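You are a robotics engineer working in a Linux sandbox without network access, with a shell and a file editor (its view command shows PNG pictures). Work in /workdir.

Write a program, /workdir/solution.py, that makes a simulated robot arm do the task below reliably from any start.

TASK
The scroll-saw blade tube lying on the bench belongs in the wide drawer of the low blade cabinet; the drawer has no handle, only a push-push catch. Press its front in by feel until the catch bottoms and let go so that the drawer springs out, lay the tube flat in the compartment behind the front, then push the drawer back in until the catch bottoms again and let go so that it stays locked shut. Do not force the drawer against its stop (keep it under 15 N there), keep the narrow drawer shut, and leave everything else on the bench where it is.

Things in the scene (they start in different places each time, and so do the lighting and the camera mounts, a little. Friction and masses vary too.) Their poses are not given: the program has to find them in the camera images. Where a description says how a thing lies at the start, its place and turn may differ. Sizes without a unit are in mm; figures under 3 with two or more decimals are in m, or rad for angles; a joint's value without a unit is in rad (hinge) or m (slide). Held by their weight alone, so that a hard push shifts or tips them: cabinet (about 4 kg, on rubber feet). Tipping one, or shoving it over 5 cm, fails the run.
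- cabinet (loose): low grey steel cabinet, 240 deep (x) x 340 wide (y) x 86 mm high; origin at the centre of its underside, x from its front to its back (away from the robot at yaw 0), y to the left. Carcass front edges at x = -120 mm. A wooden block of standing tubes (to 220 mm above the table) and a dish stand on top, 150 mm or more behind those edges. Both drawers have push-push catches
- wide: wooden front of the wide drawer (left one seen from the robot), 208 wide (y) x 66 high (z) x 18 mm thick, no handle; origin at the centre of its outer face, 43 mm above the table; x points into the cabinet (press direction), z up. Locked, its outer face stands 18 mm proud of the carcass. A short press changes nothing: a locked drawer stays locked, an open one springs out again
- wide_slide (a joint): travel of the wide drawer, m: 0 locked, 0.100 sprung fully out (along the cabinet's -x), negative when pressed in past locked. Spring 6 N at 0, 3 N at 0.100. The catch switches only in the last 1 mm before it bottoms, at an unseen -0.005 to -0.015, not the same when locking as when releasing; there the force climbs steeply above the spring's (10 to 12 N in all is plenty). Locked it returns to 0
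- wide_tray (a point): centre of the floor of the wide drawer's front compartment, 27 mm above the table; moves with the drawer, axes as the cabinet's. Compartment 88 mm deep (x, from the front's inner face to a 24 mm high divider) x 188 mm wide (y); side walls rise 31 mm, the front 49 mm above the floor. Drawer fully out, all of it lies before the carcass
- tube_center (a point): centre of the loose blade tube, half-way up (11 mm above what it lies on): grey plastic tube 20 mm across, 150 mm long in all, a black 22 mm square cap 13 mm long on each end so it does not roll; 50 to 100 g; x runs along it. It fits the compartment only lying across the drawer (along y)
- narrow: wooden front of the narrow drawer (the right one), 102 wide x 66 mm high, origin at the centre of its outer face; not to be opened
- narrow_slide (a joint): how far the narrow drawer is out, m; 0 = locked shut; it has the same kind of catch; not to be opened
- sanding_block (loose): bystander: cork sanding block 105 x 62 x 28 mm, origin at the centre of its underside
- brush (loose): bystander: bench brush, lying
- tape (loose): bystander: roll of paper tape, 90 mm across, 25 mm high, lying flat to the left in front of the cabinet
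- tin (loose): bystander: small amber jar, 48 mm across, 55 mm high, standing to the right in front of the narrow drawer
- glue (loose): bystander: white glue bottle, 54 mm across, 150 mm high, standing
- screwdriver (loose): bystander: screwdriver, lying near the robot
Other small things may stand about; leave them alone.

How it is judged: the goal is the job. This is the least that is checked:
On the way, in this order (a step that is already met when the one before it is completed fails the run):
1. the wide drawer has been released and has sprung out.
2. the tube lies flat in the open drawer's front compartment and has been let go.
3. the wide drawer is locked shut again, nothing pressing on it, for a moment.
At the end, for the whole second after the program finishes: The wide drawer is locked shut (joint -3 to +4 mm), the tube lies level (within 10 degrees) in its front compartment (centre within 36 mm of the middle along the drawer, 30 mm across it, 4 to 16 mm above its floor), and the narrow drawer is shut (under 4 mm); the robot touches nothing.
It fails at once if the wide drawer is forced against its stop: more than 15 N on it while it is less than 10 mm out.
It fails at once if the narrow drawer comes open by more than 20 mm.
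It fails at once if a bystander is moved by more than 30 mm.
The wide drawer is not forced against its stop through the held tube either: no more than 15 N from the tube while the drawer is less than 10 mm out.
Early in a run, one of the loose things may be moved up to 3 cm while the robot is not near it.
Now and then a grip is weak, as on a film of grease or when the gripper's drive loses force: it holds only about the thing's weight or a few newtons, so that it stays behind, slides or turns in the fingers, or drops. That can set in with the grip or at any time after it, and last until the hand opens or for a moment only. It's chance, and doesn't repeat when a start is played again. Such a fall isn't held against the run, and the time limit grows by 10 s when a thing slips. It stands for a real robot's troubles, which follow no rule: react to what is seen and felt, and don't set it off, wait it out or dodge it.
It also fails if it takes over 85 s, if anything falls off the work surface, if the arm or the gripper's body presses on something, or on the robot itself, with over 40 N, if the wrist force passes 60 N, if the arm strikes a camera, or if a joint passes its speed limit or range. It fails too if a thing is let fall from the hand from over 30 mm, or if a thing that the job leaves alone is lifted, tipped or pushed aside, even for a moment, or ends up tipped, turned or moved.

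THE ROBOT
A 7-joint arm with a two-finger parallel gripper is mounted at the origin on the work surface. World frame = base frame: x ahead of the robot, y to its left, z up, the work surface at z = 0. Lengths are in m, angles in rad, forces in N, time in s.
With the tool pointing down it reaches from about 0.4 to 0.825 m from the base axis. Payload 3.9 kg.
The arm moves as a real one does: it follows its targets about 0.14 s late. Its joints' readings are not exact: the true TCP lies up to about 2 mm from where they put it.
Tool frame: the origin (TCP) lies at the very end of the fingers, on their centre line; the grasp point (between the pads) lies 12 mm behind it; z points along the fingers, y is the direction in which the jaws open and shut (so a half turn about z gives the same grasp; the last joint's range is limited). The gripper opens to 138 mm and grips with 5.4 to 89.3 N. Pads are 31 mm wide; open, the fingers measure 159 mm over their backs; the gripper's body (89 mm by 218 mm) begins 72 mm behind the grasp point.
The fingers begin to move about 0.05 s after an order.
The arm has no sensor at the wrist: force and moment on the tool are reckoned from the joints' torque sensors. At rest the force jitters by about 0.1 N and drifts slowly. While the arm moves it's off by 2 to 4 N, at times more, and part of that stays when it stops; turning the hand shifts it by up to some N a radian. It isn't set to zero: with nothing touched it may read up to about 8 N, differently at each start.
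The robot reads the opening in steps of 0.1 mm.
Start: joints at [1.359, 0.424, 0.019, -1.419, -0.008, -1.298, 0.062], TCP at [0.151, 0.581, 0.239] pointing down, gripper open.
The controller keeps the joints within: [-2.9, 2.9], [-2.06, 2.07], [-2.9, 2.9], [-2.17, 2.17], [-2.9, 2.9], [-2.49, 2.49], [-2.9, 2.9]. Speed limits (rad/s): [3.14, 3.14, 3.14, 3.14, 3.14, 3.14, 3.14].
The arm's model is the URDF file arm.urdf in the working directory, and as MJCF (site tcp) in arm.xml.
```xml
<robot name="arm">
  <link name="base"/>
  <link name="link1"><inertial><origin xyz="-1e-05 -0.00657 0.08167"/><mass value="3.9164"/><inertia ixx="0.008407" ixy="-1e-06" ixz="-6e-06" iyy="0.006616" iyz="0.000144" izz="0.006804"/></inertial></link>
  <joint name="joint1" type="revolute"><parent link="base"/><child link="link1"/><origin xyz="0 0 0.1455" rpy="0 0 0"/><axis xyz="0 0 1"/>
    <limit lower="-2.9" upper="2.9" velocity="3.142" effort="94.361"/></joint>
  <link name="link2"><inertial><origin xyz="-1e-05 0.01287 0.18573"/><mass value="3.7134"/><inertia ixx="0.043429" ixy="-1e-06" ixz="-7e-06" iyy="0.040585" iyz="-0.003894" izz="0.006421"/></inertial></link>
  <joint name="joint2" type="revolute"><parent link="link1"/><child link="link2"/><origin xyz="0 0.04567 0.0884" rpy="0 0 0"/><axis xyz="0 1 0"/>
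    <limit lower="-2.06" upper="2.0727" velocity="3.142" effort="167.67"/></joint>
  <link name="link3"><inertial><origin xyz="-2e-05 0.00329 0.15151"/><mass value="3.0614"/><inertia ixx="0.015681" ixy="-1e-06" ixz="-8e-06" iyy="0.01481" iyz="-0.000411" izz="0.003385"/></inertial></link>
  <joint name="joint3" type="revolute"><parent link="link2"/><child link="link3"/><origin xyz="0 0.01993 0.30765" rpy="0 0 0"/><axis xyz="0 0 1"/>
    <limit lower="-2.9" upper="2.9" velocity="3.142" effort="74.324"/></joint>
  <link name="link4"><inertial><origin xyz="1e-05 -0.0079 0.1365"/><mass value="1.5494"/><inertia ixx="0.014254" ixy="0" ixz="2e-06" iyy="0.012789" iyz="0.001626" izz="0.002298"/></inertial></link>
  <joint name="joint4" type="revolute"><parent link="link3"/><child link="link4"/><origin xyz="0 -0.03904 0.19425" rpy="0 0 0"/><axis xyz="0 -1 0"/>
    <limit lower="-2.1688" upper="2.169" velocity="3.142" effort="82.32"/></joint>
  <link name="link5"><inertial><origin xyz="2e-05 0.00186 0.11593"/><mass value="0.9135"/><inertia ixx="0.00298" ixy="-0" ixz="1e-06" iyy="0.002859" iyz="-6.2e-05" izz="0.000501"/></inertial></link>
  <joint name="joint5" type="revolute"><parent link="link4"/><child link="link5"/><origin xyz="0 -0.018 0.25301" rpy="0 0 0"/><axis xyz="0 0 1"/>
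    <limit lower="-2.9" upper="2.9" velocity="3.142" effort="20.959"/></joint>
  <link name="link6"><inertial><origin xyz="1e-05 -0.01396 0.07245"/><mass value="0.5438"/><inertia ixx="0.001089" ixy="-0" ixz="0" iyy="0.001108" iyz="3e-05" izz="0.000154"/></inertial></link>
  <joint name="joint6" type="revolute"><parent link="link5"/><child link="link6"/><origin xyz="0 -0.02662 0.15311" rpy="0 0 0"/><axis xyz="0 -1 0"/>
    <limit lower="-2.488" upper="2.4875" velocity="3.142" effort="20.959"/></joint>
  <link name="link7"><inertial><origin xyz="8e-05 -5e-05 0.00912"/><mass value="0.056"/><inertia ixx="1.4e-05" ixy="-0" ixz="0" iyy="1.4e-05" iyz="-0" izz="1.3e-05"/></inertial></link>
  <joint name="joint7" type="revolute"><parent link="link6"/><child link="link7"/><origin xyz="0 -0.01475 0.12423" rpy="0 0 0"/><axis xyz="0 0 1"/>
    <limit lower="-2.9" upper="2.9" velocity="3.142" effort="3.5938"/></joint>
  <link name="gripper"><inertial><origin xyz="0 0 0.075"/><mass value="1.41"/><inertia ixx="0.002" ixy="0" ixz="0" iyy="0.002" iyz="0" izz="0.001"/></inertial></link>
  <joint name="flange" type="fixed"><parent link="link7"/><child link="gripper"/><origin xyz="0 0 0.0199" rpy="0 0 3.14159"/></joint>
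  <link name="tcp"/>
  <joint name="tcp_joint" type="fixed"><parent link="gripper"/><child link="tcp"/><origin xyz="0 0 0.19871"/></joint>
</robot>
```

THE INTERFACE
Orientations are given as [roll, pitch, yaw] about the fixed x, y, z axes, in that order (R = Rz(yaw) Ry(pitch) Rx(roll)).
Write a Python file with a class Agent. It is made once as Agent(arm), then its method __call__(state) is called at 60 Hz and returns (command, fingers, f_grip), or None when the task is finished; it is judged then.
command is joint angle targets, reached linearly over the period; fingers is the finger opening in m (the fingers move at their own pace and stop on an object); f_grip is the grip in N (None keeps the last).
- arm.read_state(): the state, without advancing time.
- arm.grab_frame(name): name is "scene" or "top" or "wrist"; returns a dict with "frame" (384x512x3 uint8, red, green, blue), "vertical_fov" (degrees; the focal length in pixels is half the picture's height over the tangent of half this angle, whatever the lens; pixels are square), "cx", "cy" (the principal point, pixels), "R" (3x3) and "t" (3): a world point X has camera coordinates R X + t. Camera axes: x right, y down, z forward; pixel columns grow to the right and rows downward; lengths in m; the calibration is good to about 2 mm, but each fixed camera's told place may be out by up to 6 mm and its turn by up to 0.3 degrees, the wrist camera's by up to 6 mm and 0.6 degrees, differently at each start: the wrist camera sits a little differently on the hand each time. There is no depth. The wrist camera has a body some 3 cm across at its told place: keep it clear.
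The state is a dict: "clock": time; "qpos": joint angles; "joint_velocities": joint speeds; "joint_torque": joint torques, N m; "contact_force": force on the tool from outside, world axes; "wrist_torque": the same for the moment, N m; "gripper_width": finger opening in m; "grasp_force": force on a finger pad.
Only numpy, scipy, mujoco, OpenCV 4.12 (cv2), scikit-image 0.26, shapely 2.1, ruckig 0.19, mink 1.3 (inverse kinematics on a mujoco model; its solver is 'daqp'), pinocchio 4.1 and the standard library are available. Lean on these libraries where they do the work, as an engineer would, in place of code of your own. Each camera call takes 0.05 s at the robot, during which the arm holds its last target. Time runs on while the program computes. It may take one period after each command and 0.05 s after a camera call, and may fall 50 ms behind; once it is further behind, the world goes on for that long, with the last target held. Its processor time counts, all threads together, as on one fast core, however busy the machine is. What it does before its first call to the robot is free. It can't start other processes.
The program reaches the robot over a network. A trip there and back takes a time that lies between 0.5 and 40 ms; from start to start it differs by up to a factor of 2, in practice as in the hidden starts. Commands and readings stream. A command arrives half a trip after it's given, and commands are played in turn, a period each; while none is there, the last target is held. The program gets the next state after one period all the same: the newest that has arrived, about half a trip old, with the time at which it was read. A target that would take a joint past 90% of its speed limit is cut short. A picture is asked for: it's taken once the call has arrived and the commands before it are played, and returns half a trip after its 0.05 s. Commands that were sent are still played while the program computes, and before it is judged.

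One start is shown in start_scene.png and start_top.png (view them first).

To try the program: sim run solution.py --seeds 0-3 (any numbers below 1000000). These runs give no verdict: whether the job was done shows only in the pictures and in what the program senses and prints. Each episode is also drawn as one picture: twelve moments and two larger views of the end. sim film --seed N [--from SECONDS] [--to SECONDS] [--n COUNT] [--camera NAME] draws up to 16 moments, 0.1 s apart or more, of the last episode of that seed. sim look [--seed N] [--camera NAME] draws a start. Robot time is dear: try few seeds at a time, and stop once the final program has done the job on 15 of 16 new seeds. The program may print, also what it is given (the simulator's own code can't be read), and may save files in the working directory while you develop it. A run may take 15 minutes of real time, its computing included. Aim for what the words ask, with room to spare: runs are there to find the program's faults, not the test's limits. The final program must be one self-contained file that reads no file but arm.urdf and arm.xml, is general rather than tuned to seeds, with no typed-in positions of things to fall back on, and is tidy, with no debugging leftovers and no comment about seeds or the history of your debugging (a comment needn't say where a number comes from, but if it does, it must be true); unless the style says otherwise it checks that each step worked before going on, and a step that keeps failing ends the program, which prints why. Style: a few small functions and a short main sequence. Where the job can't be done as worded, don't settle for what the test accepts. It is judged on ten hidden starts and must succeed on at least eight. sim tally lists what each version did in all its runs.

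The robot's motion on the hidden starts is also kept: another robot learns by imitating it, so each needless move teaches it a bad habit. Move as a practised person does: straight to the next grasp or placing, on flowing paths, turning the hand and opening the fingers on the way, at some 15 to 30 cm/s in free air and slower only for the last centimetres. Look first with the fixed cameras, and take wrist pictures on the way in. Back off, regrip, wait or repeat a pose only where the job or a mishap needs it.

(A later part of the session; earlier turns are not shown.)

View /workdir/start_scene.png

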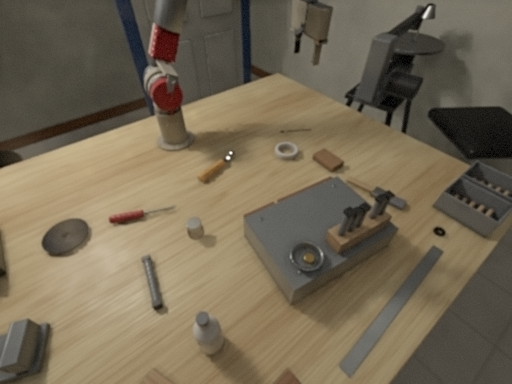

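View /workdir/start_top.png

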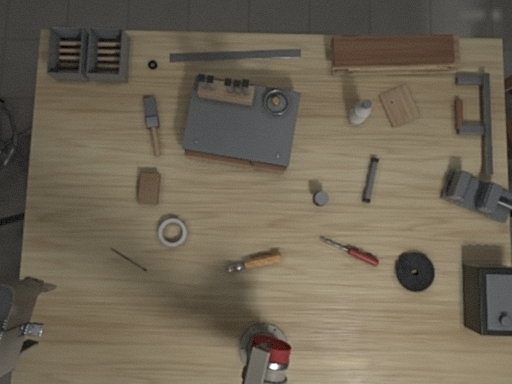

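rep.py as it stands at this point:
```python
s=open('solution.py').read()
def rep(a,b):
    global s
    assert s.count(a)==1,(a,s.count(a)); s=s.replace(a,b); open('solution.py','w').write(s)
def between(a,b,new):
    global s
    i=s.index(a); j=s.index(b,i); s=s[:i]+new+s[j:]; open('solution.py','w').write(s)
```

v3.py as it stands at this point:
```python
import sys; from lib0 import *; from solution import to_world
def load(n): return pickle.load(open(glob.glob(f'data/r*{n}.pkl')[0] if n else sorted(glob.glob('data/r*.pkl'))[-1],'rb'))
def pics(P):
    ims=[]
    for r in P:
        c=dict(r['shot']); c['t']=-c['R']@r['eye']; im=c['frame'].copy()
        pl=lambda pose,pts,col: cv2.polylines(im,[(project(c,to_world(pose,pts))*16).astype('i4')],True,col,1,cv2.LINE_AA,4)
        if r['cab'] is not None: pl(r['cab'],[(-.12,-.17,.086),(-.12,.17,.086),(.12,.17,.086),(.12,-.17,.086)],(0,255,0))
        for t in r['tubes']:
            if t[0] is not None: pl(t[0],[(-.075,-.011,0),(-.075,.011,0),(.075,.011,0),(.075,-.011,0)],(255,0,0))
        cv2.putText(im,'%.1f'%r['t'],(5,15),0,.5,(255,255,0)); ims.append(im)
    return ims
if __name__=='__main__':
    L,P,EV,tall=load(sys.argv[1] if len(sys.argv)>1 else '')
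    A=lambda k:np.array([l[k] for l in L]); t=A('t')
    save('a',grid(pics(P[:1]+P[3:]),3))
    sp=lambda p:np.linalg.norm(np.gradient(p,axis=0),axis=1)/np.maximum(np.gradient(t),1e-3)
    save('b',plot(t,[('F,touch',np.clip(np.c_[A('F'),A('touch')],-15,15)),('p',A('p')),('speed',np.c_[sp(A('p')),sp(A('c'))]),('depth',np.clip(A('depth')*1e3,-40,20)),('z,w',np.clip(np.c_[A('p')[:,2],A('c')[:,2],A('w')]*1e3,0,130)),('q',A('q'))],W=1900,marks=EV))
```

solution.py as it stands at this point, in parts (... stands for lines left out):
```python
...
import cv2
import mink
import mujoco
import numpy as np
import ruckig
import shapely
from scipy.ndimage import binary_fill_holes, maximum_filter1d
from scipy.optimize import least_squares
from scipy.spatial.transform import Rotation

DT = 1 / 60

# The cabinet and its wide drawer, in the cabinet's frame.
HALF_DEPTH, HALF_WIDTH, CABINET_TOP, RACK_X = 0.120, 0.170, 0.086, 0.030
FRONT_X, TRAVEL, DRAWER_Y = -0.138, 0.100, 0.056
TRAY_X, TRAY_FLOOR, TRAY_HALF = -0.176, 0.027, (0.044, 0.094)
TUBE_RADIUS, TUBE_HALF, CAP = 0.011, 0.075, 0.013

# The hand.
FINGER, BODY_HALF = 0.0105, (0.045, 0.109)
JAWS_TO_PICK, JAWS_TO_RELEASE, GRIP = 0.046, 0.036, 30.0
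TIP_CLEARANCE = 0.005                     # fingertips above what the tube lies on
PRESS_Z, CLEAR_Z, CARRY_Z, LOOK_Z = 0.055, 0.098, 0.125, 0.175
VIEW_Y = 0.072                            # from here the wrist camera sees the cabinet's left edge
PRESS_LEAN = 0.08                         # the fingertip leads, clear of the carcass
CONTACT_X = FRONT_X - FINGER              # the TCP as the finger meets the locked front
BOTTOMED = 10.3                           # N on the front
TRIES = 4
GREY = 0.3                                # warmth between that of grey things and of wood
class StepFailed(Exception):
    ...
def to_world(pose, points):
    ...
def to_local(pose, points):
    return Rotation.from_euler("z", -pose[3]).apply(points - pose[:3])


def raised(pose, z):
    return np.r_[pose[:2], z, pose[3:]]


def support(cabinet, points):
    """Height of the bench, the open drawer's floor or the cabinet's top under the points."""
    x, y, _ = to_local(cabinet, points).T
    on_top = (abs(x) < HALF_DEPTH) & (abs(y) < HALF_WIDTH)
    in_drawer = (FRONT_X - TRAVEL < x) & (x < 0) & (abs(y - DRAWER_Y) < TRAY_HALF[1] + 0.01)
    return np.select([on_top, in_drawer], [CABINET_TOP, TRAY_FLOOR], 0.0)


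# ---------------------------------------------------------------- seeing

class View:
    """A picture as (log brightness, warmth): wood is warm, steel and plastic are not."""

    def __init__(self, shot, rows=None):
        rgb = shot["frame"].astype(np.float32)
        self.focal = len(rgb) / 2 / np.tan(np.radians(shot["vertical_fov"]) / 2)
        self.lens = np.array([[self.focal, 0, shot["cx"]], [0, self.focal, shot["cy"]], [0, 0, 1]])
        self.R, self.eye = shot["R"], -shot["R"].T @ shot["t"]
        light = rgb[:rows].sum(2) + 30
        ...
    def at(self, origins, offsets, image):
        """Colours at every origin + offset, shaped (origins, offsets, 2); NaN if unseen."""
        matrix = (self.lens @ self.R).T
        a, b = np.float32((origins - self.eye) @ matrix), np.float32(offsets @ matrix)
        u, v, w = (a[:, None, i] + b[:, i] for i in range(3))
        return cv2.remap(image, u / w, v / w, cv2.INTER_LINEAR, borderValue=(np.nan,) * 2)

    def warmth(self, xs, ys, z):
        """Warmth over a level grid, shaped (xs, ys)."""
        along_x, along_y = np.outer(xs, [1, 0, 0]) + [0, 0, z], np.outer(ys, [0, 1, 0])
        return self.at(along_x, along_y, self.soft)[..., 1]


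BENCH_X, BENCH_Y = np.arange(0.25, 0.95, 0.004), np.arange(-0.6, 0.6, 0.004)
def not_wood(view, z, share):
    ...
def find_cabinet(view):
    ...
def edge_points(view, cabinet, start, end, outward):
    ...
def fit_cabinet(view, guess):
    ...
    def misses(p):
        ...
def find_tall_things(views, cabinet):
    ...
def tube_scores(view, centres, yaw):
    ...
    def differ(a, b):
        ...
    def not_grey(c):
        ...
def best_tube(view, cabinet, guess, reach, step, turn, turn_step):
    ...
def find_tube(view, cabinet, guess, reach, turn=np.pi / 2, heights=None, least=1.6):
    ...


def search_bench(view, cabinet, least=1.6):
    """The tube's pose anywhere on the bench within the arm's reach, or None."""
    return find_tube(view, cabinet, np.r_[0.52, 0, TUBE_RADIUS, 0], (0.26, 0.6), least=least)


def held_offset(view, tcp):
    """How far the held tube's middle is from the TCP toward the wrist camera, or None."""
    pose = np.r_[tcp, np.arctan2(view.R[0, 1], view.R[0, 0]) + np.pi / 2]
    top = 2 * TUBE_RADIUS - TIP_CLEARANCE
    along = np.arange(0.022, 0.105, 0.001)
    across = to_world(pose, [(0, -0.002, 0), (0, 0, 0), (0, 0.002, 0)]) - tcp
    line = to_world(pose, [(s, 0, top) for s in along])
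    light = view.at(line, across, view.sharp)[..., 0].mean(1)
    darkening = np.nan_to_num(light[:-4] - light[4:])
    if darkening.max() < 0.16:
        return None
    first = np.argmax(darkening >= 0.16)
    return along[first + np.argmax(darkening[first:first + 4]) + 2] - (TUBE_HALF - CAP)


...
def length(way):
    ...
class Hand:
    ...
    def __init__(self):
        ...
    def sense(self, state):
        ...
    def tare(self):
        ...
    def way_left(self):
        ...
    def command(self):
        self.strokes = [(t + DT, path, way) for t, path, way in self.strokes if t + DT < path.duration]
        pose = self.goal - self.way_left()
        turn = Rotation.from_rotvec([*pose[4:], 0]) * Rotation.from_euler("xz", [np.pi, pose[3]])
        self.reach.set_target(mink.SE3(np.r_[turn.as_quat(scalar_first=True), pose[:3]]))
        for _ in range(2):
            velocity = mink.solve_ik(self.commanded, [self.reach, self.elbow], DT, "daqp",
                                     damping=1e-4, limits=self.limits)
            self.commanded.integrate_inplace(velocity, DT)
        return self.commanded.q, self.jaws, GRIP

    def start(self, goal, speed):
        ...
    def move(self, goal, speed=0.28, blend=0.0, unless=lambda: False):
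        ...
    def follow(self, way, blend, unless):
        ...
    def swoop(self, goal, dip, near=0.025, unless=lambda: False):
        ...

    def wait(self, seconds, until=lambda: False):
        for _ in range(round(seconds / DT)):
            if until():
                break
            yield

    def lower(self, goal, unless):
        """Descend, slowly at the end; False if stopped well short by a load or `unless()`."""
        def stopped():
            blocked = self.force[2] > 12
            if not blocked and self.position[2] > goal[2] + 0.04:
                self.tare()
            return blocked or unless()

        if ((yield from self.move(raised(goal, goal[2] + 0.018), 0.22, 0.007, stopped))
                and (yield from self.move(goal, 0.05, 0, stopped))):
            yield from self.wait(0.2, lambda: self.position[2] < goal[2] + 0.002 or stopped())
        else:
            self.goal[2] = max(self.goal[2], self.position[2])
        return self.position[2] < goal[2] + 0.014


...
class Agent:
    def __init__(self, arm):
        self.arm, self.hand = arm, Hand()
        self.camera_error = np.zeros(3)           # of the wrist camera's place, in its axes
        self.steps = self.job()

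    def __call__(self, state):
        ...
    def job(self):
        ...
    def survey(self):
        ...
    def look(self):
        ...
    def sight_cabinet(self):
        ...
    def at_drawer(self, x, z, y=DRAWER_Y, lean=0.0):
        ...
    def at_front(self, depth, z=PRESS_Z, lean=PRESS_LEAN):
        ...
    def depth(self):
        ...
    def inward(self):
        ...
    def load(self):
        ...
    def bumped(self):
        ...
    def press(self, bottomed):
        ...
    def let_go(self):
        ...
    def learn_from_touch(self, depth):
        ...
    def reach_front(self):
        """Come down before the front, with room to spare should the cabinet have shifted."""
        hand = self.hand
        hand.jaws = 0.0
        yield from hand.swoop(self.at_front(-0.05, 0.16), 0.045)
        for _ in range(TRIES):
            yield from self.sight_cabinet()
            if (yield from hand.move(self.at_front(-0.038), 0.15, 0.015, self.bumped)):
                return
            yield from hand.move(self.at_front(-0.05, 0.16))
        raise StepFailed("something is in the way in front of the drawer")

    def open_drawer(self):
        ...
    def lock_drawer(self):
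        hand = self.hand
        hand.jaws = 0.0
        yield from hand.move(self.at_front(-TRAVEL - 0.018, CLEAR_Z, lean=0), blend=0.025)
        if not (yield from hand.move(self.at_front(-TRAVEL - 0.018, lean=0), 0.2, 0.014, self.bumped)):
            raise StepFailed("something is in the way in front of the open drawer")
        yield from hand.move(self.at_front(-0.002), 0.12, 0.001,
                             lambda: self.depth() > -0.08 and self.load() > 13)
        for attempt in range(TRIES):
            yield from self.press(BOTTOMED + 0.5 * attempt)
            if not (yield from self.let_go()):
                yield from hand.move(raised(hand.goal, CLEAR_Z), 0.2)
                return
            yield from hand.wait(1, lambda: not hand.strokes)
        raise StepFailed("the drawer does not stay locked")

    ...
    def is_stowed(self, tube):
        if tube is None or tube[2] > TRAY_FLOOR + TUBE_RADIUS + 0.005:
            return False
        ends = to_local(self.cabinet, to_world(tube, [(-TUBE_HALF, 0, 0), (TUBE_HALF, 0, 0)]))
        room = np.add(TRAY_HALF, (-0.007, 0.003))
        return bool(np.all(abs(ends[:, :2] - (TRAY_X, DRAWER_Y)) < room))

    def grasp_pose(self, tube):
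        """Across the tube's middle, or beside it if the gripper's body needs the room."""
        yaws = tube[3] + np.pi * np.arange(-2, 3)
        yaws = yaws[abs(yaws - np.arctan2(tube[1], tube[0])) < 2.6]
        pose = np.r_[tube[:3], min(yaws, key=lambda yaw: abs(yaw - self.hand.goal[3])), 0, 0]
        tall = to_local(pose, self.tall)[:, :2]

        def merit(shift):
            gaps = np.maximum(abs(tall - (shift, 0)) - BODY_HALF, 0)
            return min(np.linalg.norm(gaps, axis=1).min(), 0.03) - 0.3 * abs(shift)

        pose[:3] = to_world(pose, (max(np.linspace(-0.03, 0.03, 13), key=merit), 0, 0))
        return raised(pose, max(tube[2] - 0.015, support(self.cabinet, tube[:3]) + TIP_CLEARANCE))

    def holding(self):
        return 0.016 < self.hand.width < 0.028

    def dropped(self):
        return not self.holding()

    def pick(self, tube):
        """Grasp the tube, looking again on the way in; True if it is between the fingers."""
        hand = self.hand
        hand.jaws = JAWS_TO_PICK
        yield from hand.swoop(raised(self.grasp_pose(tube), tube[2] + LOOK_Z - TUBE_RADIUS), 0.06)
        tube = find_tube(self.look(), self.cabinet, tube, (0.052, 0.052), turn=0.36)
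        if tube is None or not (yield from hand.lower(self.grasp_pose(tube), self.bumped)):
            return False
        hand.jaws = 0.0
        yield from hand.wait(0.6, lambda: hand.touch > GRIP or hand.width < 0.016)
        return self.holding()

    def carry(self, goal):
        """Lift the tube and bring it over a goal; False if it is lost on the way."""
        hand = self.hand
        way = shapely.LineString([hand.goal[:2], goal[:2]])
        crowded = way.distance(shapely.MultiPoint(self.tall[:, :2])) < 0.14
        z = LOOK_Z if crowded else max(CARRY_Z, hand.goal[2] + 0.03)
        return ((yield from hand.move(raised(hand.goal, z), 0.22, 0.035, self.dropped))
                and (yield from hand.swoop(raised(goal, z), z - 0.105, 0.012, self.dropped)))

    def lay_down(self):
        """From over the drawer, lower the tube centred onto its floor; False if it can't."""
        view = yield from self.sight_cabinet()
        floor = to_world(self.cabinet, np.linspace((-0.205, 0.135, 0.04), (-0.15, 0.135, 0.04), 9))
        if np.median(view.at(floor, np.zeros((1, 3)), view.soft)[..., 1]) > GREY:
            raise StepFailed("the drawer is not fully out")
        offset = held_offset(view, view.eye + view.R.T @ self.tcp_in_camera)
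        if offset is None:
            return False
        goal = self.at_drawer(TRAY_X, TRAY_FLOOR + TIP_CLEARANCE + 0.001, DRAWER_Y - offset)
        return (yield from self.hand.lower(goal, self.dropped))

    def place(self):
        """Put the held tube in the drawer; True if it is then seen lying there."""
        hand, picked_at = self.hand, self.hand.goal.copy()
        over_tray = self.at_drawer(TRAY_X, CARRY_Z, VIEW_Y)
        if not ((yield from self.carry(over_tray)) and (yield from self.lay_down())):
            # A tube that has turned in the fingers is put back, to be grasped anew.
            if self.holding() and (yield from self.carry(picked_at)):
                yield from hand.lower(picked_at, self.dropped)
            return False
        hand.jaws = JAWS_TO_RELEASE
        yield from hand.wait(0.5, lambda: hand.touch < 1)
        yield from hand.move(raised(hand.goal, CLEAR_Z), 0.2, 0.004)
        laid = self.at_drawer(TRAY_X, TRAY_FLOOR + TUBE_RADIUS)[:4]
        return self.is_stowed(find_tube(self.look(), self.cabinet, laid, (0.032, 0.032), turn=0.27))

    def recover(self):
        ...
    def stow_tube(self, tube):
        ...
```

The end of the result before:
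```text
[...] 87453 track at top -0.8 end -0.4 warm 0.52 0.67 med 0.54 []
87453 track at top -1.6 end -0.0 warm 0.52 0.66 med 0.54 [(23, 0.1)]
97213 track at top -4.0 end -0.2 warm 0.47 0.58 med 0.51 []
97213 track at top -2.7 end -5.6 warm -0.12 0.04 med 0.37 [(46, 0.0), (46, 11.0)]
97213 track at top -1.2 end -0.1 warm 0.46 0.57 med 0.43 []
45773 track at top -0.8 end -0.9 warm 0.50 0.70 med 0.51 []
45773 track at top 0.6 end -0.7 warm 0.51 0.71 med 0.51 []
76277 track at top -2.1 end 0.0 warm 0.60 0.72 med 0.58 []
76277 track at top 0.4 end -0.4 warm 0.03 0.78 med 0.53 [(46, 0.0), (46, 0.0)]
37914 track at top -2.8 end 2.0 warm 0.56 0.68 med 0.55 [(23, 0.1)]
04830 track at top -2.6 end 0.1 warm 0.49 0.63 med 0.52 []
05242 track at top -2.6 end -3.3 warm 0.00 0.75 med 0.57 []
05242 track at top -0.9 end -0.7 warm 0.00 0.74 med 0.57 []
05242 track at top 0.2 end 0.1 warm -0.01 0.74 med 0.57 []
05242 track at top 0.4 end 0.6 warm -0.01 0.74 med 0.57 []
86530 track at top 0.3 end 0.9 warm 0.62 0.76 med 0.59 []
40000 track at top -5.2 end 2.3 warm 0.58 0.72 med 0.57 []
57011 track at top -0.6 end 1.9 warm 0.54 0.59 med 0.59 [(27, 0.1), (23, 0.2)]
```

```bash
cd /workdir; python - <<'E'
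from rep import *
rep("JAWS_TO_PICK, JAWS_TO_RELEASE, GRIP = 0.046, 0.036, 30.0","JAWS_WIDE, JAWS_NARROW, JAWS_TO_RELEASE, GRIP = 0.044, 0.031, 0.036, 30.0")
rep('''def held_offset(''','''def is_cramped(view, grasp):
    """Whether anything but bare bench lies where the opened fingers would come down."""
    spots = [(s, side * w, 0) for s in np.linspace(-0.018, 0.018, 7)
             for side in (-1, 1) for w in (0.022, 0.027, 0.032, 0.037)]
    warmth = view.warmth_at(to_world(raised(grasp, TUBE_RADIUS), spots))
    return np.sum(abs(warmth - np.median(view.soft[::8, ::8, 1])) > 0.3) > 1


def held_offset(''')
rep('''    def warmth(self''','''    def warmth_at(self, points):
        return self.at(points, np.zeros((1, 3)), self.soft)[:, 0, 1]

    def warmth(self''')
rep("view.at(floor, np.zeros((1, 3)), view.soft)[..., 1]","view.warmth_at(floor)")
between("        hand.jaws = JAWS_TO_PICK","        hand.jaws = 0.0\n        yield from hand.wait(0.6",'''        hand.jaws = JAWS_WIDE
        yield from hand.swoop(raised(self.grasp_pose(tube), tube[2] + LOOK_Z - TUBE_RADIUS), 0.06)
        view = self.look()
        tube = find_tube(view, self.cabinet, tube, (0.052, 0.052), turn=0.36)
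        if tube is None:
            return False
        grasp = self.grasp_pose(tube)
        if is_cramped(view, grasp) != self.other_opening:
            hand.jaws = JAWS_NARROW                           # a close fit: line up first
            yield from hand.move(raised(grasp, grasp[2] + 0.045), 0.22, 0.002)
        if not (yield from hand.lower(grasp, self.bumped)):
            self.other_opening = not self.other_opening
            return False
''')
rep('''        self.steps = self.job()''','''        self.other_opening = False                # tried after a finger has met something
        self.steps = self.job()''')
E
cat solution.py devtail.py > dev.py; sim run dev.py --seeds 118,141; (cat solution.py devtail.py; sed "s/COND/z>.1 and abs(y-.056)<.19/" inj.py) > devB.py; sim run devB.py --seeds 11,16
```

```text
seed 118: ran (21.92 s, 0.05 s of it while the program computed)
  peaks (forces smoothed over 0.04 s; joint_speed as a share of its limit): {'wrist_N': 11.79, 'joint_speed': 0.24}
  printed:
    0.00 cab [ 0.6386  0.0375  0.     -0.0887]
    0.00 tube [0.498  0.43   0.011  1.1292] [2.37]
    2.58 cab [ 0.6323  0.0338  0.     -0.1046]
    5.86 press> 0.0045
    5.86 cab [ 0.6354  0.0344  0.     -0.1046]
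    6.72 let_go> True
    8.74 tube [0.522  0.43   0.011  1.1292] [3.06]
    12.78 cab [ 0.6359  0.0343  0.     -0.1006]
    12.78 held 0.001
    14.69 tube [0.4644 0.1077 0.038  1.4702] [2.53]
    19.11 press> -0.023
    19.93 let_go> False
    Done: the tube is in the drawer and the drawer is locked.
    peak touch 10.7  peak total 11.3  peak fz 6.9
    log 1799222692553355258
seed 141: ran (24.05 s, 0.12 s of it while the program computed)
  peaks (forces smoothed over 0.04 s; joint_speed as a share of its limit): {'wrist_N': 19.91, 'joint_speed': 0.36}
  printed:
    0.00 cab [ 0.6681  0.0628  0.     -0.0955]
    0.00 tube [0.597  0.352  0.011  0.8592] [2.34]
    2.51 cab [ 0.6929  0.0448  0.     -0.1057]
    5.45 press> -0.0003
    5.45 cab [ 0.6941  0.0464  0.     -0.1088]
    6.26 let_go> True
    7.99 tube [0.595  0.353  0.011  0.8392] [3.1]
    10.02 carry> False
    10.02 place> False
    The tube is not in the drawer yet: looking for it.
    11.23 tube [0.5913 0.3529 0.011  0.8384] [3.08, 1.53, 1.5, 1.59, 1.42, 1.44]
    11.23 tube [0.5913 0.3529 0.011  0.8384] [3.09]
    14.90 cab [ 0.6928  0.0458  0.     -0.1078]
    14.90 held 0.004
    16.75 tube [0.5249 0.1214 0.038  1.463 ] [2.62]
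    21.21 press> -0.0196
    22.06 let_go> False
    Done: the tube is in the drawer and the drawer is locked.
    peak touch 10.9  peak total 11.7  peak fz 6.8
    log 1799222703124950210
seed 118 drawn, picture: /workdir/pics/film_40_118.png
seed 141 drawn, picture: /workdir/pics/film_40_141.png
2 run
seed 11: ran (27.38 s, 0.23 s of it while the program computed)
  peaks (forces smoothed over 0.04 s; joint_speed as a share of its limit): {'wrist_N': 11.88, 'joint_speed': 0.22}
  printed:
    0.00 cab [ 0.6758 -0.0656  0.     -0.1394]
    0.00 tube [ 0.347  -0.372   0.011   1.1292] [2.5]
    2.88 cab [ 0.6811 -0.0756  0.     -0.147 ]
    6.27 press> -0.0018
    6.27 cab [ 0.6817 -0.0739  0.     -0.1523]
    7.14 let_go> True
    9.59 tube [ 0.356  -0.396   0.011   1.1292] [2.86]
    13.12 INJECT [ 0.4445 -0.1715  0.1271]
    13.43 carry> False
    13.43 place> False
    The tube is not in the drawer yet: looking for it.
    14.45 tube [ 0.4509 -0.1617  0.011   1.1667] [2.18, 1.83, 1.78, 1.78, 1.65, 1.71]
    15.43 tube [ 0.4589 -0.1377  0.011   1.1867] [2.08]
    18.73 cab [ 0.6799 -0.0728  0.     -0.1476]
    18.73 held -0.025
    20.62 tube [0.515  0.0244 0.038  1.4032] [2.67]
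    24.64 press> -0.0194
    25.39 let_go> False
    Done: the tube is in the drawer and the drawer is locked.
    peak touch 10.6  peak total 11.2  peak fz 5.3
    log 1799222745005853825
seed 16: ran (20.18 s, 0.88 s of it while the program computed)
  peaks (forces smoothed over 0.04 s; joint_speed as a share of its limit): {'wrist_N': 54.59, 'joint_speed': 0.39}
  printed:
    0.00 cab [ 0.6172  0.1465  0.     -0.0412]
    0.00 tube [0.486  0.396  0.011  0.8592] [2.54]
    2.22 cab [ 0.6185  0.1421  0.     -0.0601]
    5.28 press> 0.0014
    5.28 cab [ 0.6199  0.1438  0.     -0.0597]
    6.11 let_go> True
    7.64 tube [0.489  0.427  0.011  0.8592] [2.83]
    10.37 INJECT [0.4851 0.3977 0.1258]
    10.68 carry> False
    10.68 place> False
    The tube is not in the drawer yet: looking for it.
    11.70 tube [0.5175 0.3446 0.011  0.7767] [2.49, 1.71, 1.63, 1.75, 1.77, 1.5]
    12.69 tube [0.5135 0.3476 0.011  0.7367] [2.3]
    13.30 pick> False
    The tube is not in the drawer yet: looking for it.
    14.37 tube [0.512  0.3497 0.038  0.708 ] [2.28, 2.55, 2.47, 1.65, 1.64, 1.98]
    14.37 tube [0.512  0.3497 0.038  0.708 ] [2.55]
    15.46 pick> False
    The tube is not in the drawer yet: looking for it.
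    16.52 tube [0.5123 0.3497 0.038  0.7072] [2.31, 2.59, 2.51, 1.66, 1.68, 1.99]
    16.52 tube [0.5123 0.3497 0.038  0.7072] [2.58]
    17.54 pick> False
    The tube is not in the drawer yet: looking for it.
    18.61 tube [0.5119 0.3496 0.038  0.7064] [2.28, 2.53, 2.46, 1.64, 1.61, 1.96]
    Gave up: the tube could not be laid in the drawer
    peak touch 10.7  peak total 11.9  peak fz 6.8
    log 1799222735203480284
seed 11 drawn, picture: /workdir/pics/film_42_11.png
seed 16 drawn, picture: /workdir/pics/film_42_16.png
2 run
```

```bash
cd /workdir; python - <<'E'
from v3 import *
o=[]
for n,k in (('35203480284',(6,10)),('45005853825',(6,10))):
    L,P,EV,_=load(n); o+=pics(P[k[0]:k[1]])
save('d',grid(o,4))
L,P,EV,_=load('35203480284')
for l in L[::2]:
    if 13.2<l['t']<13.7: print(round(l['t'],2),l['p'].round(4),l['F'].round(1),round(l['touch'],1),round(l['w'],4))
E
python v3.py 03124950210
```

View /workdir/pics/d.png

View /workdir/pics/b.png

```text
13.23 [0.5157 0.3464 0.102 ] [ 0.8  0.2 -0.9] 0.0 0.044
13.27 [0.5158 0.3466 0.0934] [ 0.3 -0.3  0.3] 0.0 0.044
13.3 [0.516  0.3467 0.0851] [-5.2  7.4 34.8] 73.6 0.044
13.33 [0.5163 0.3469 0.0847] [-16.1  -1.3  52.6] 53.7 0.0439
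13.37 [0.5163 0.3468 0.0844] [-16.6  -1.6  54.2] 55.4 0.0439
13.4 [0.5163 0.3469 0.0843] [-13.1  -2.1  56.3] 56.4 0.0439
13.43 [0.5162 0.3468 0.0846] [-6.5 -1.8 35.3] 35.7 0.0439
13.47 [0.5161 0.3468 0.085 ] [-2.  -1.2 22.8] 21.7 0.0439
13.5 [0.516  0.3468 0.0851] [ 1.7 -0.9 15.4] 14.7 0.0439
13.53 [0.5159 0.3467 0.0853] [ 1.5 -0.2  9.8] 9.4 0.044
13.57 [0.5158 0.3467 0.0855] [ 2.4 -1.5  5.9] 4.4 0.044
13.6 [0.5149 0.3468 0.0857] [ 3.2 -1.5 -0.2] 0.0 0.044
13.63 [0.5131 0.3457 0.0865] [-0.6  2.5 -3.9] 0.0 0.044
13.67 [0.5118 0.344  0.0887] [-1.1 -0.  -2.4] 0.0 0.044
```

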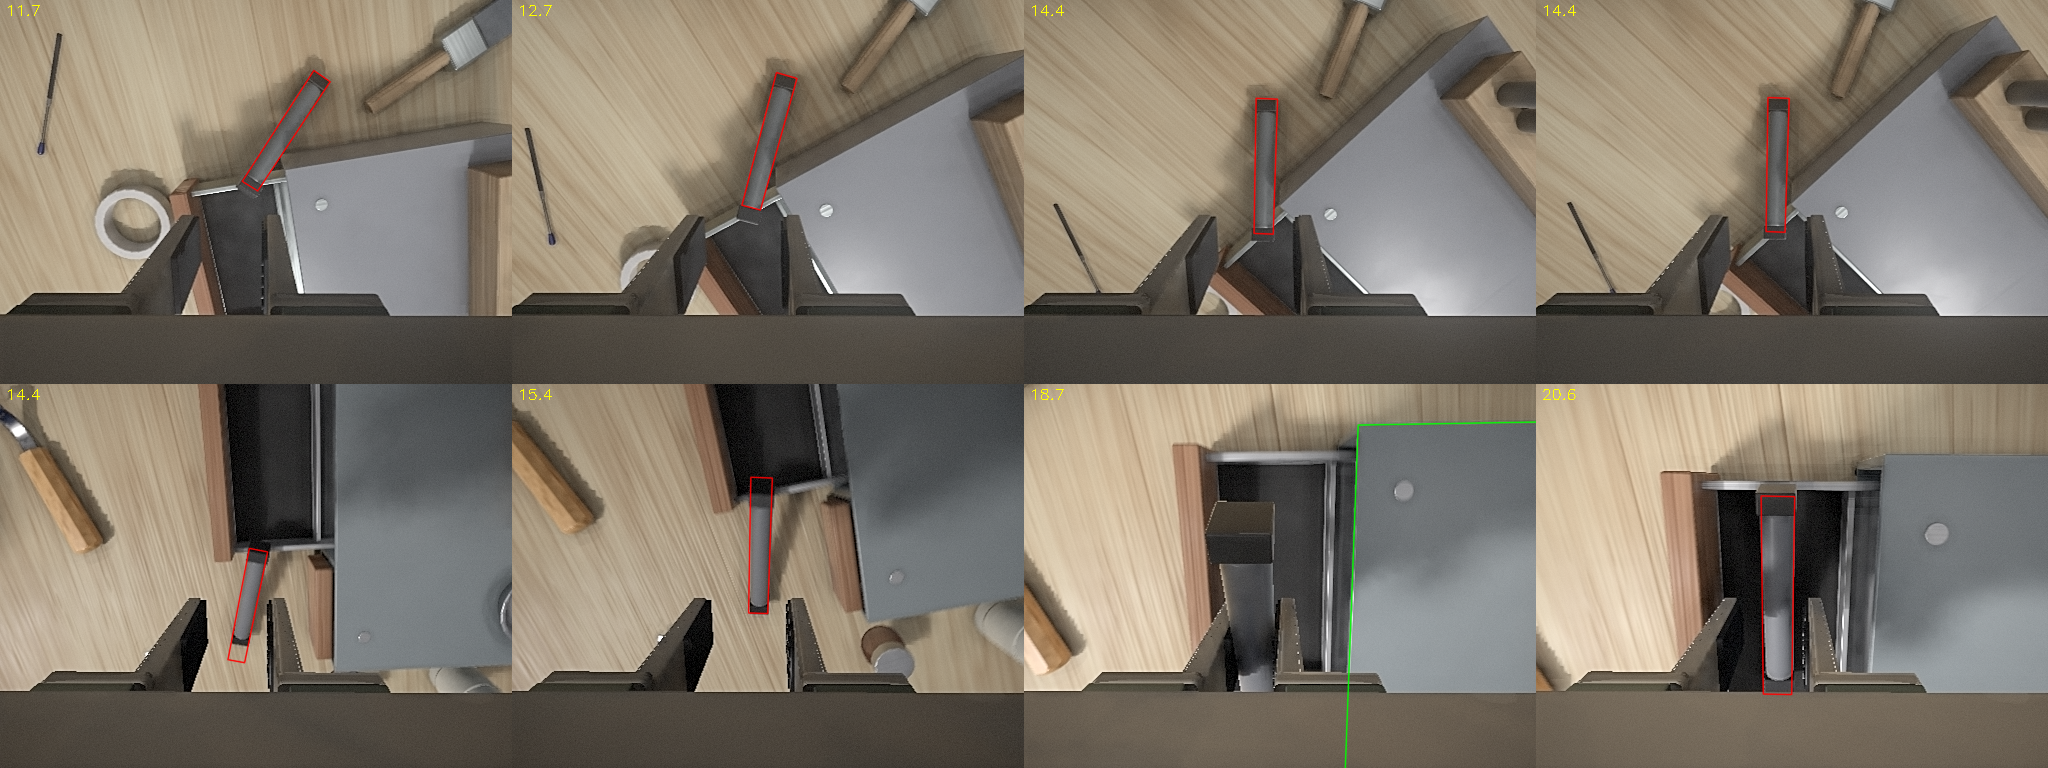

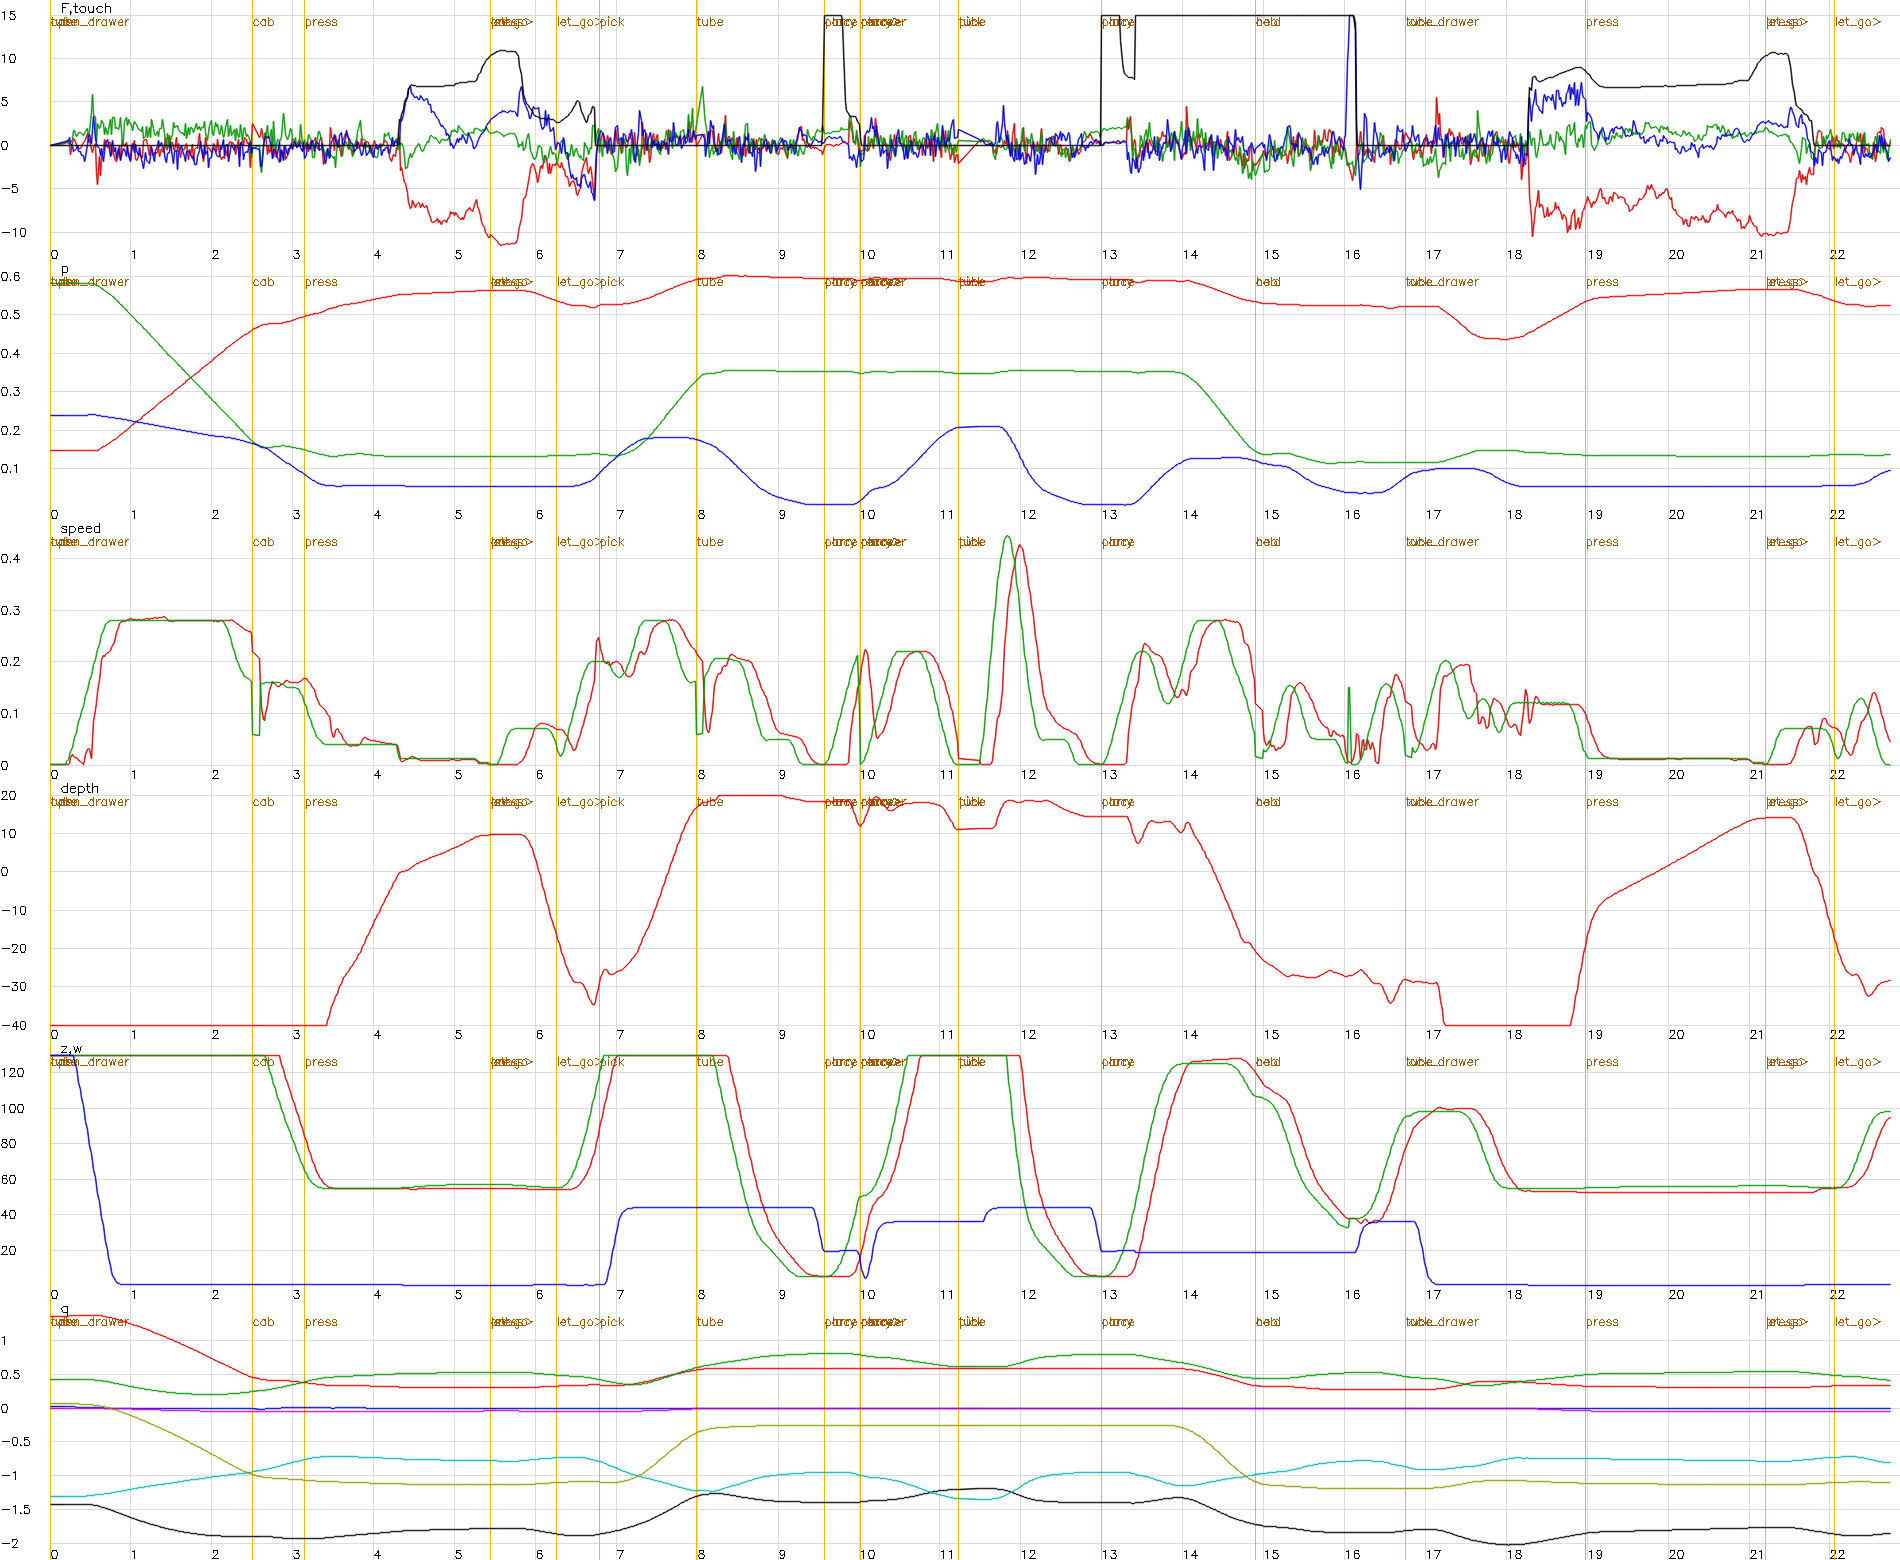

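```bash
cd /workdir; python - <<'E'
from rep import *
between("def support(","# ------",'''def support(cabinet, points):
    """Height of the bench, the cabinet or its open drawer under the points."""
    x, y, _ = to_local(cabinet, points).T
    aside = abs(y - DRAWER_Y) - TRAY_HALF[1]
    drawer = (FRONT_X - TRAVEL < x) & (x < 0) & (aside < 0.01)
    parts = [((-HALF_DEPTH < x) & (x < HALF_DEPTH) & (abs(y) < HALF_WIDTH), CABINET_TOP),
             (drawer & (x < TRAY_X - TRAY_HALF[0]), FRONT_TOP),
             (drawer & ((aside > 0) | (x > TRAY_X + TRAY_HALF[0])), WALL_TOP),
             (drawer, TRAY_FLOOR),
             ((FRONT_X < x) & (x < 0) & (abs(y) < HALF_WIDTH), FRONT_TOP)]
    return np.select(*zip(*parts), 0.0)


''')
rep("FRONT_X, TRAVEL, DRAWER_Y = -0.138, 0.100, 0.056","FRONT_X, FRONT_TOP, WALL_TOP, TRAVEL, DRAWER_Y = -0.138, 0.076, 0.058, 0.100, 0.056")
rep("((-HALF_DEPTH < x) & (x < HALF_DEPTH) &","((abs(x) < HALF_DEPTH) &")
rep("TIP_CLEARANCE = ",'''FOOTPRINT = np.array([(s, side * w, 0) for s in np.linspace(-0.02, 0.02, 7)    # of the open fingers
                      for side in (-1, 1) for w in (0.02, 0.026, 0.032, 0.037)])
TIP_CLEARANCE = ''')
between("def is_cramped","def held_offset",'''def is_cramped(view, cabinet, grasp):
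    """Whether anything but bare bench lies close to where the open fingers would come down."""
    warmth = view.warmth_at(to_world(raised(grasp, TUBE_RADIUS), FOOTPRINT))
    return (np.sum(abs(warmth - np.median(view.soft[::8, ::8, 1])) > 0.3) > 1
            or support(cabinet, to_world(grasp, 1.25 * FOOTPRINT)).any())


''')
rep('''        self.strokes = [(t + DT, path, way) for t, path, way in self.strokes if t + DT < path.duration]
''','''        speed = length(sum((way * path.at_time(t)[1][0] for t, path, way in self.strokes), np.zeros(6)))
        dt = DT * TOP_SPEED / max(speed, TOP_SPEED)
        self.strokes = [(t + dt, path, way) for t, path, way in self.strokes if t + dt < path.duration]
''')
rep("TRIES = 4\n","TOP_SPEED, TRIES = 0.3, 4\n")
rep("def lower(self, goal, unless):","def lower(self, goal, unless, speed=0.22):"); rep("0.018), 0.22, 0.007","0.018), speed, 0.007")
rep("(-0.007, 0.003)","(-0.007, -0.005)")
between("    def grasp_pose","    def holding",'''    def grasp_pose(self, tube):
        """Across the tube's middle, or beside it if the fingers or the gripper's body need room."""
        yaws = tube[3] + np.pi * np.arange(-2, 3)
        yaws = yaws[abs(yaws - np.arctan2(tube[1], tube[0])) < 2.6]
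        yaw = min(yaws, key=lambda yaw: abs(yaw - self.hand.goal[3]))
        middle, deep_enough = np.r_[tube[:3], yaw, 0, 0], max(tube[2] - 0.022, TIP_CLEARANCE)
        tall = to_local(middle, self.tall)[:, :2]

        def tip_height(shift):
            under = support(self.cabinet, to_world(middle, FOOTPRINT + (shift, 0, 0)))
            return max(deep_enough, under.max() + TIP_CLEARANCE)

        def merit(shift):
            gaps = np.maximum(abs(tall - (shift, 0)) - BODY_HALF, 0)
            room = min(np.linalg.norm(gaps, axis=1).min(), 0.03)
            return room - 0.3 * abs(shift) - 15 * shift ** 2 - 3 * tip_height(shift)

        shift = max(np.linspace(-0.035, 0.035, 15), key=merit)
        return np.r_[to_world(middle, (shift, 0, 0))[:2], tip_height(shift), yaw, 0, 0]

''')
between("        if is_cramped(view, grasp)","            self.other_opening = not",'''        self.expected_offset = to_local(grasp, tube[:3])[0]
        if self.spare_place is None:
            self.spare_place = grasp
        cramped = is_cramped(view, self.cabinet, grasp)
        hand.jaws = JAWS_NARROW if cramped != self.other_opening else JAWS_WIDE
        careful = cramped or self.other_opening
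        if careful:
            yield from hand.move(raised(grasp, max(CLEAR_Z, grasp[2] + 0.03)), 0.22, 0.01)
        if not (yield from hand.lower(grasp, self.bumped, 0.08 if careful else 0.22)):
''')
rep('''        self.steps = self.job()''','''        self.spare_place = None                   # where the tube lay at first
        self.steps = self.job()''')
rep("        if offset is None:\n","        if offset is None or abs(offset - self.expected_offset) > 0.013:\n")
rep("hand, picked_at = self.hand, self.hand.goal.copy()\n        over_tray = self.at_drawer(TRAY_X, CARRY_Z, VIEW_Y)","hand, over_tray = self.hand, self.at_drawer(TRAY_X, CARRY_Z, VIEW_Y)")
rep("self.carry(picked_at)","self.carry(self.spare_place)"); rep("hand.lower(picked_at, self.dropped)","hand.lower(self.spare_place, self.dropped, 0.12)")
rep("A tube that has turned in the fingers is put back, to be grasped anew.","A tube that is askew in the fingers is put back on the bench, to be grasped anew.")
rep("        z = LOOK_Z if crowded else max(CARRY_Z, hand.goal[2] + 0.03)\n","        z = LOOK_Z if crowded or hand.goal[2] > TRAY_FLOOR else CARRY_Z\n")
E
grep -n "self.cabinet, to_world" solution.py; sed -i 's/^BOTTOMED/BOTTOMED/' solution.py
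(cat solution.py devtail.py; sed "s/COND/z>.1 and abs(y-.056)<.19/" inj.py) > devB.py; sim run devB.py --seeds 11,16,17,18 | grep -v "cab \[\|press>\|let_go"
```

```text
532:        ends = to_local(self.cabinet, to_world(tube, [(-TUBE_HALF, 0, 0), (TUBE_HALF, 0, 0)]))
545:            under = support(self.cabinet, to_world(middle, FOOTPRINT + (shift, 0, 0)))
seed 11: ran (37.22 s, 0.33 s of it while the program computed)
  peaks (forces smoothed over 0.04 s; joint_speed as a share of its limit): {'wrist_N': 11.56, 'joint_speed': 0.22}
  printed:
    0.00 tube [ 0.347  -0.372   0.011   1.1292] [2.5]
    9.59 tube [ 0.356  -0.396   0.011   1.1292] [2.86]
    13.12 INJECT [ 0.4445 -0.1715  0.1271]
    13.43 carry> False
    13.43 place> False
    The tube is not in the drawer yet: looking for it.
    14.45 tube [ 0.4509 -0.1617  0.011   1.1667] [2.18, 1.83, 1.78, 1.78, 1.65, 1.71]
    15.46 tube [ 0.4589 -0.1377  0.011   1.1867] [2.13]
    18.77 held -0.024
    22.66 place> False
    The tube is not in the drawer yet: looking for it.
    24.09 tube [ 0.3596 -0.3926  0.011   1.1084] [2.85, 1.85, 1.67, 1.76, 1.62, 1.25]
    24.09 tube [ 0.3596 -0.3916  0.011   1.1084] [2.86]
    28.57 held -0.004
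    30.48 tube [0.5129 0.0064 0.038  1.4169] [2.75]
    Done: the tube is in the drawer and the drawer is locked.
    peak touch 10.6  peak total 11.6  peak fz 5.3
    log 1799222860545544586
seed 16: ran (25.39 s, 0.27 s of it while the program computed)
  peaks (forces smoothed over 0.04 s; joint_speed as a share of its limit): {'wrist_N': 12.07, 'joint_speed': 0.48}
  printed:
    0.00 tube [0.486  0.396  0.011  0.8592] [2.54]
    7.64 tube [0.489  0.427  0.011  0.8592] [2.83]
    10.37 INJECT [0.4851 0.3977 0.1258]
    10.68 carry> False
    10.68 place> False
    The tube is not in the drawer yet: looking for it.
    11.70 tube [0.5175 0.3446 0.011  0.7767] [2.49, 1.71, 1.63, 1.75, 1.77, 1.5]
    12.73 tube [0.5115 0.3486 0.011  0.7067] [2.25]
    16.52 held -0.019
    18.43 tube [0.4473 0.2108 0.038  1.5425] [2.37]
    Done: the tube is in the drawer and the drawer is locked.
    peak touch 11.2  peak total 11.9  peak fz 6.8
    log 1799222840793292258
seed 17: ran (23.53 s, 1.18 s of it while the program computed)
  peaks (forces smoothed over 0.04 s; joint_speed as a share of its limit): {'wrist_N': 10.75, 'joint_speed': 0.24}
  printed:
    0.00 tube [ 0.503  -0.357   0.011   0.9292] [2.19]
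    9.32 tube [ 0.51   -0.361   0.011   0.9092] [2.94]
    12.80 INJECT [ 0.5133 -0.1288  0.127 ]
    13.12 carry> False
    13.12 place> False
    The tube is not in the drawer yet: looking for it.
    14.13 tube [ 0.5367 -0.1223  0.097   1.5346] [1.67, 1.74, 1.73, 1.73, 1.9, 1.91]
    15.19 tube None [1.12]
    15.19 pick> False
    The tube is not in the drawer yet: looking for it.
    15.80 tube [ 0.5197 -0.091   0.011   1.6538] [1.85, 1.56, 1.55, 1.57, 1.69, 1.55]
    15.80 tube [ 0.5297 -0.09    0.011   1.4138] [1.78]
    17.66 pick> False
    The tube is not in the drawer yet: looking for it.
    18.69 tube [ 0.5257 -0.1061  0.038   1.713 ] [2.18, 2.4, 2.37, 2.06, 1.94, 1.49]
    18.69 tube [ 0.5257 -0.1071  0.038   1.713 ] [2.37]
    20.59 pick> False
    The tube is not in the drawer yet: looking for it.
    21.68 tube None [1.69, 1.46, 1.66, 1.64, 1.75, 1.49]
    21.68 tube None [1.4]
    21.68 tube None [1.16]
    Gave up: the tube is lost from sight
    peak touch 10.5  peak total 11.2  peak fz 7.4
    log 1799222840331500837
seed 18: ran (40.52 s, 0.31 s of it while the program computed)
  peaks (forces smoothed over 0.04 s; joint_speed as a share of its limit): {'wrist_N': 11.17, 'joint_speed': 0.2}
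  printed:
    0.00 tube [ 0.466  -0.458   0.011   1.0392] [2.57]
    9.71 tube [ 0.462  -0.47    0.011   1.0192] [3.1]
    14.26 INJECT [0.5287 0.0093 0.1782]
    14.57 carry> False
    14.57 place> False
    The tube is not in the drawer yet: looking for it.
    15.24 tube [0.527  0.0145 0.011  1.4954] [2.11, 1.87, 1.68, 1.74, 2.02, 1.91]
    16.23 tube [0.531  0.0405 0.011  1.4754] [1.99]
    20.08 held -0.029
    24.78 place> False
    The tube is not in the drawer yet: looking for it.
    26.22 tube [ 0.4744 -0.4499  0.011   0.9984] [3.01, 1.59, 1.57, 1.72, 1.34, 1.26]
    26.22 tube [ 0.4744 -0.4499  0.011   0.9984] [3.02]
    31.74 held -0.013
    33.66 tube [0.555  0.1971 0.038  1.4434] [2.75]
    Done: the tube is in the drawer and the drawer is locked.
    peak touch 10.8  peak total 11.1  peak fz 7.3
    log 1799222865815914775
seed 11 drawn, picture: /workdir/pics/film_46_11.png
seed 16 drawn, picture: /workdir/pics/film_46_16.png
seed 17 drawn, picture: /workdir/pics/film_46_17.png
seed 18 drawn, picture: /workdir/pics/film_46_18.png
4 run
```

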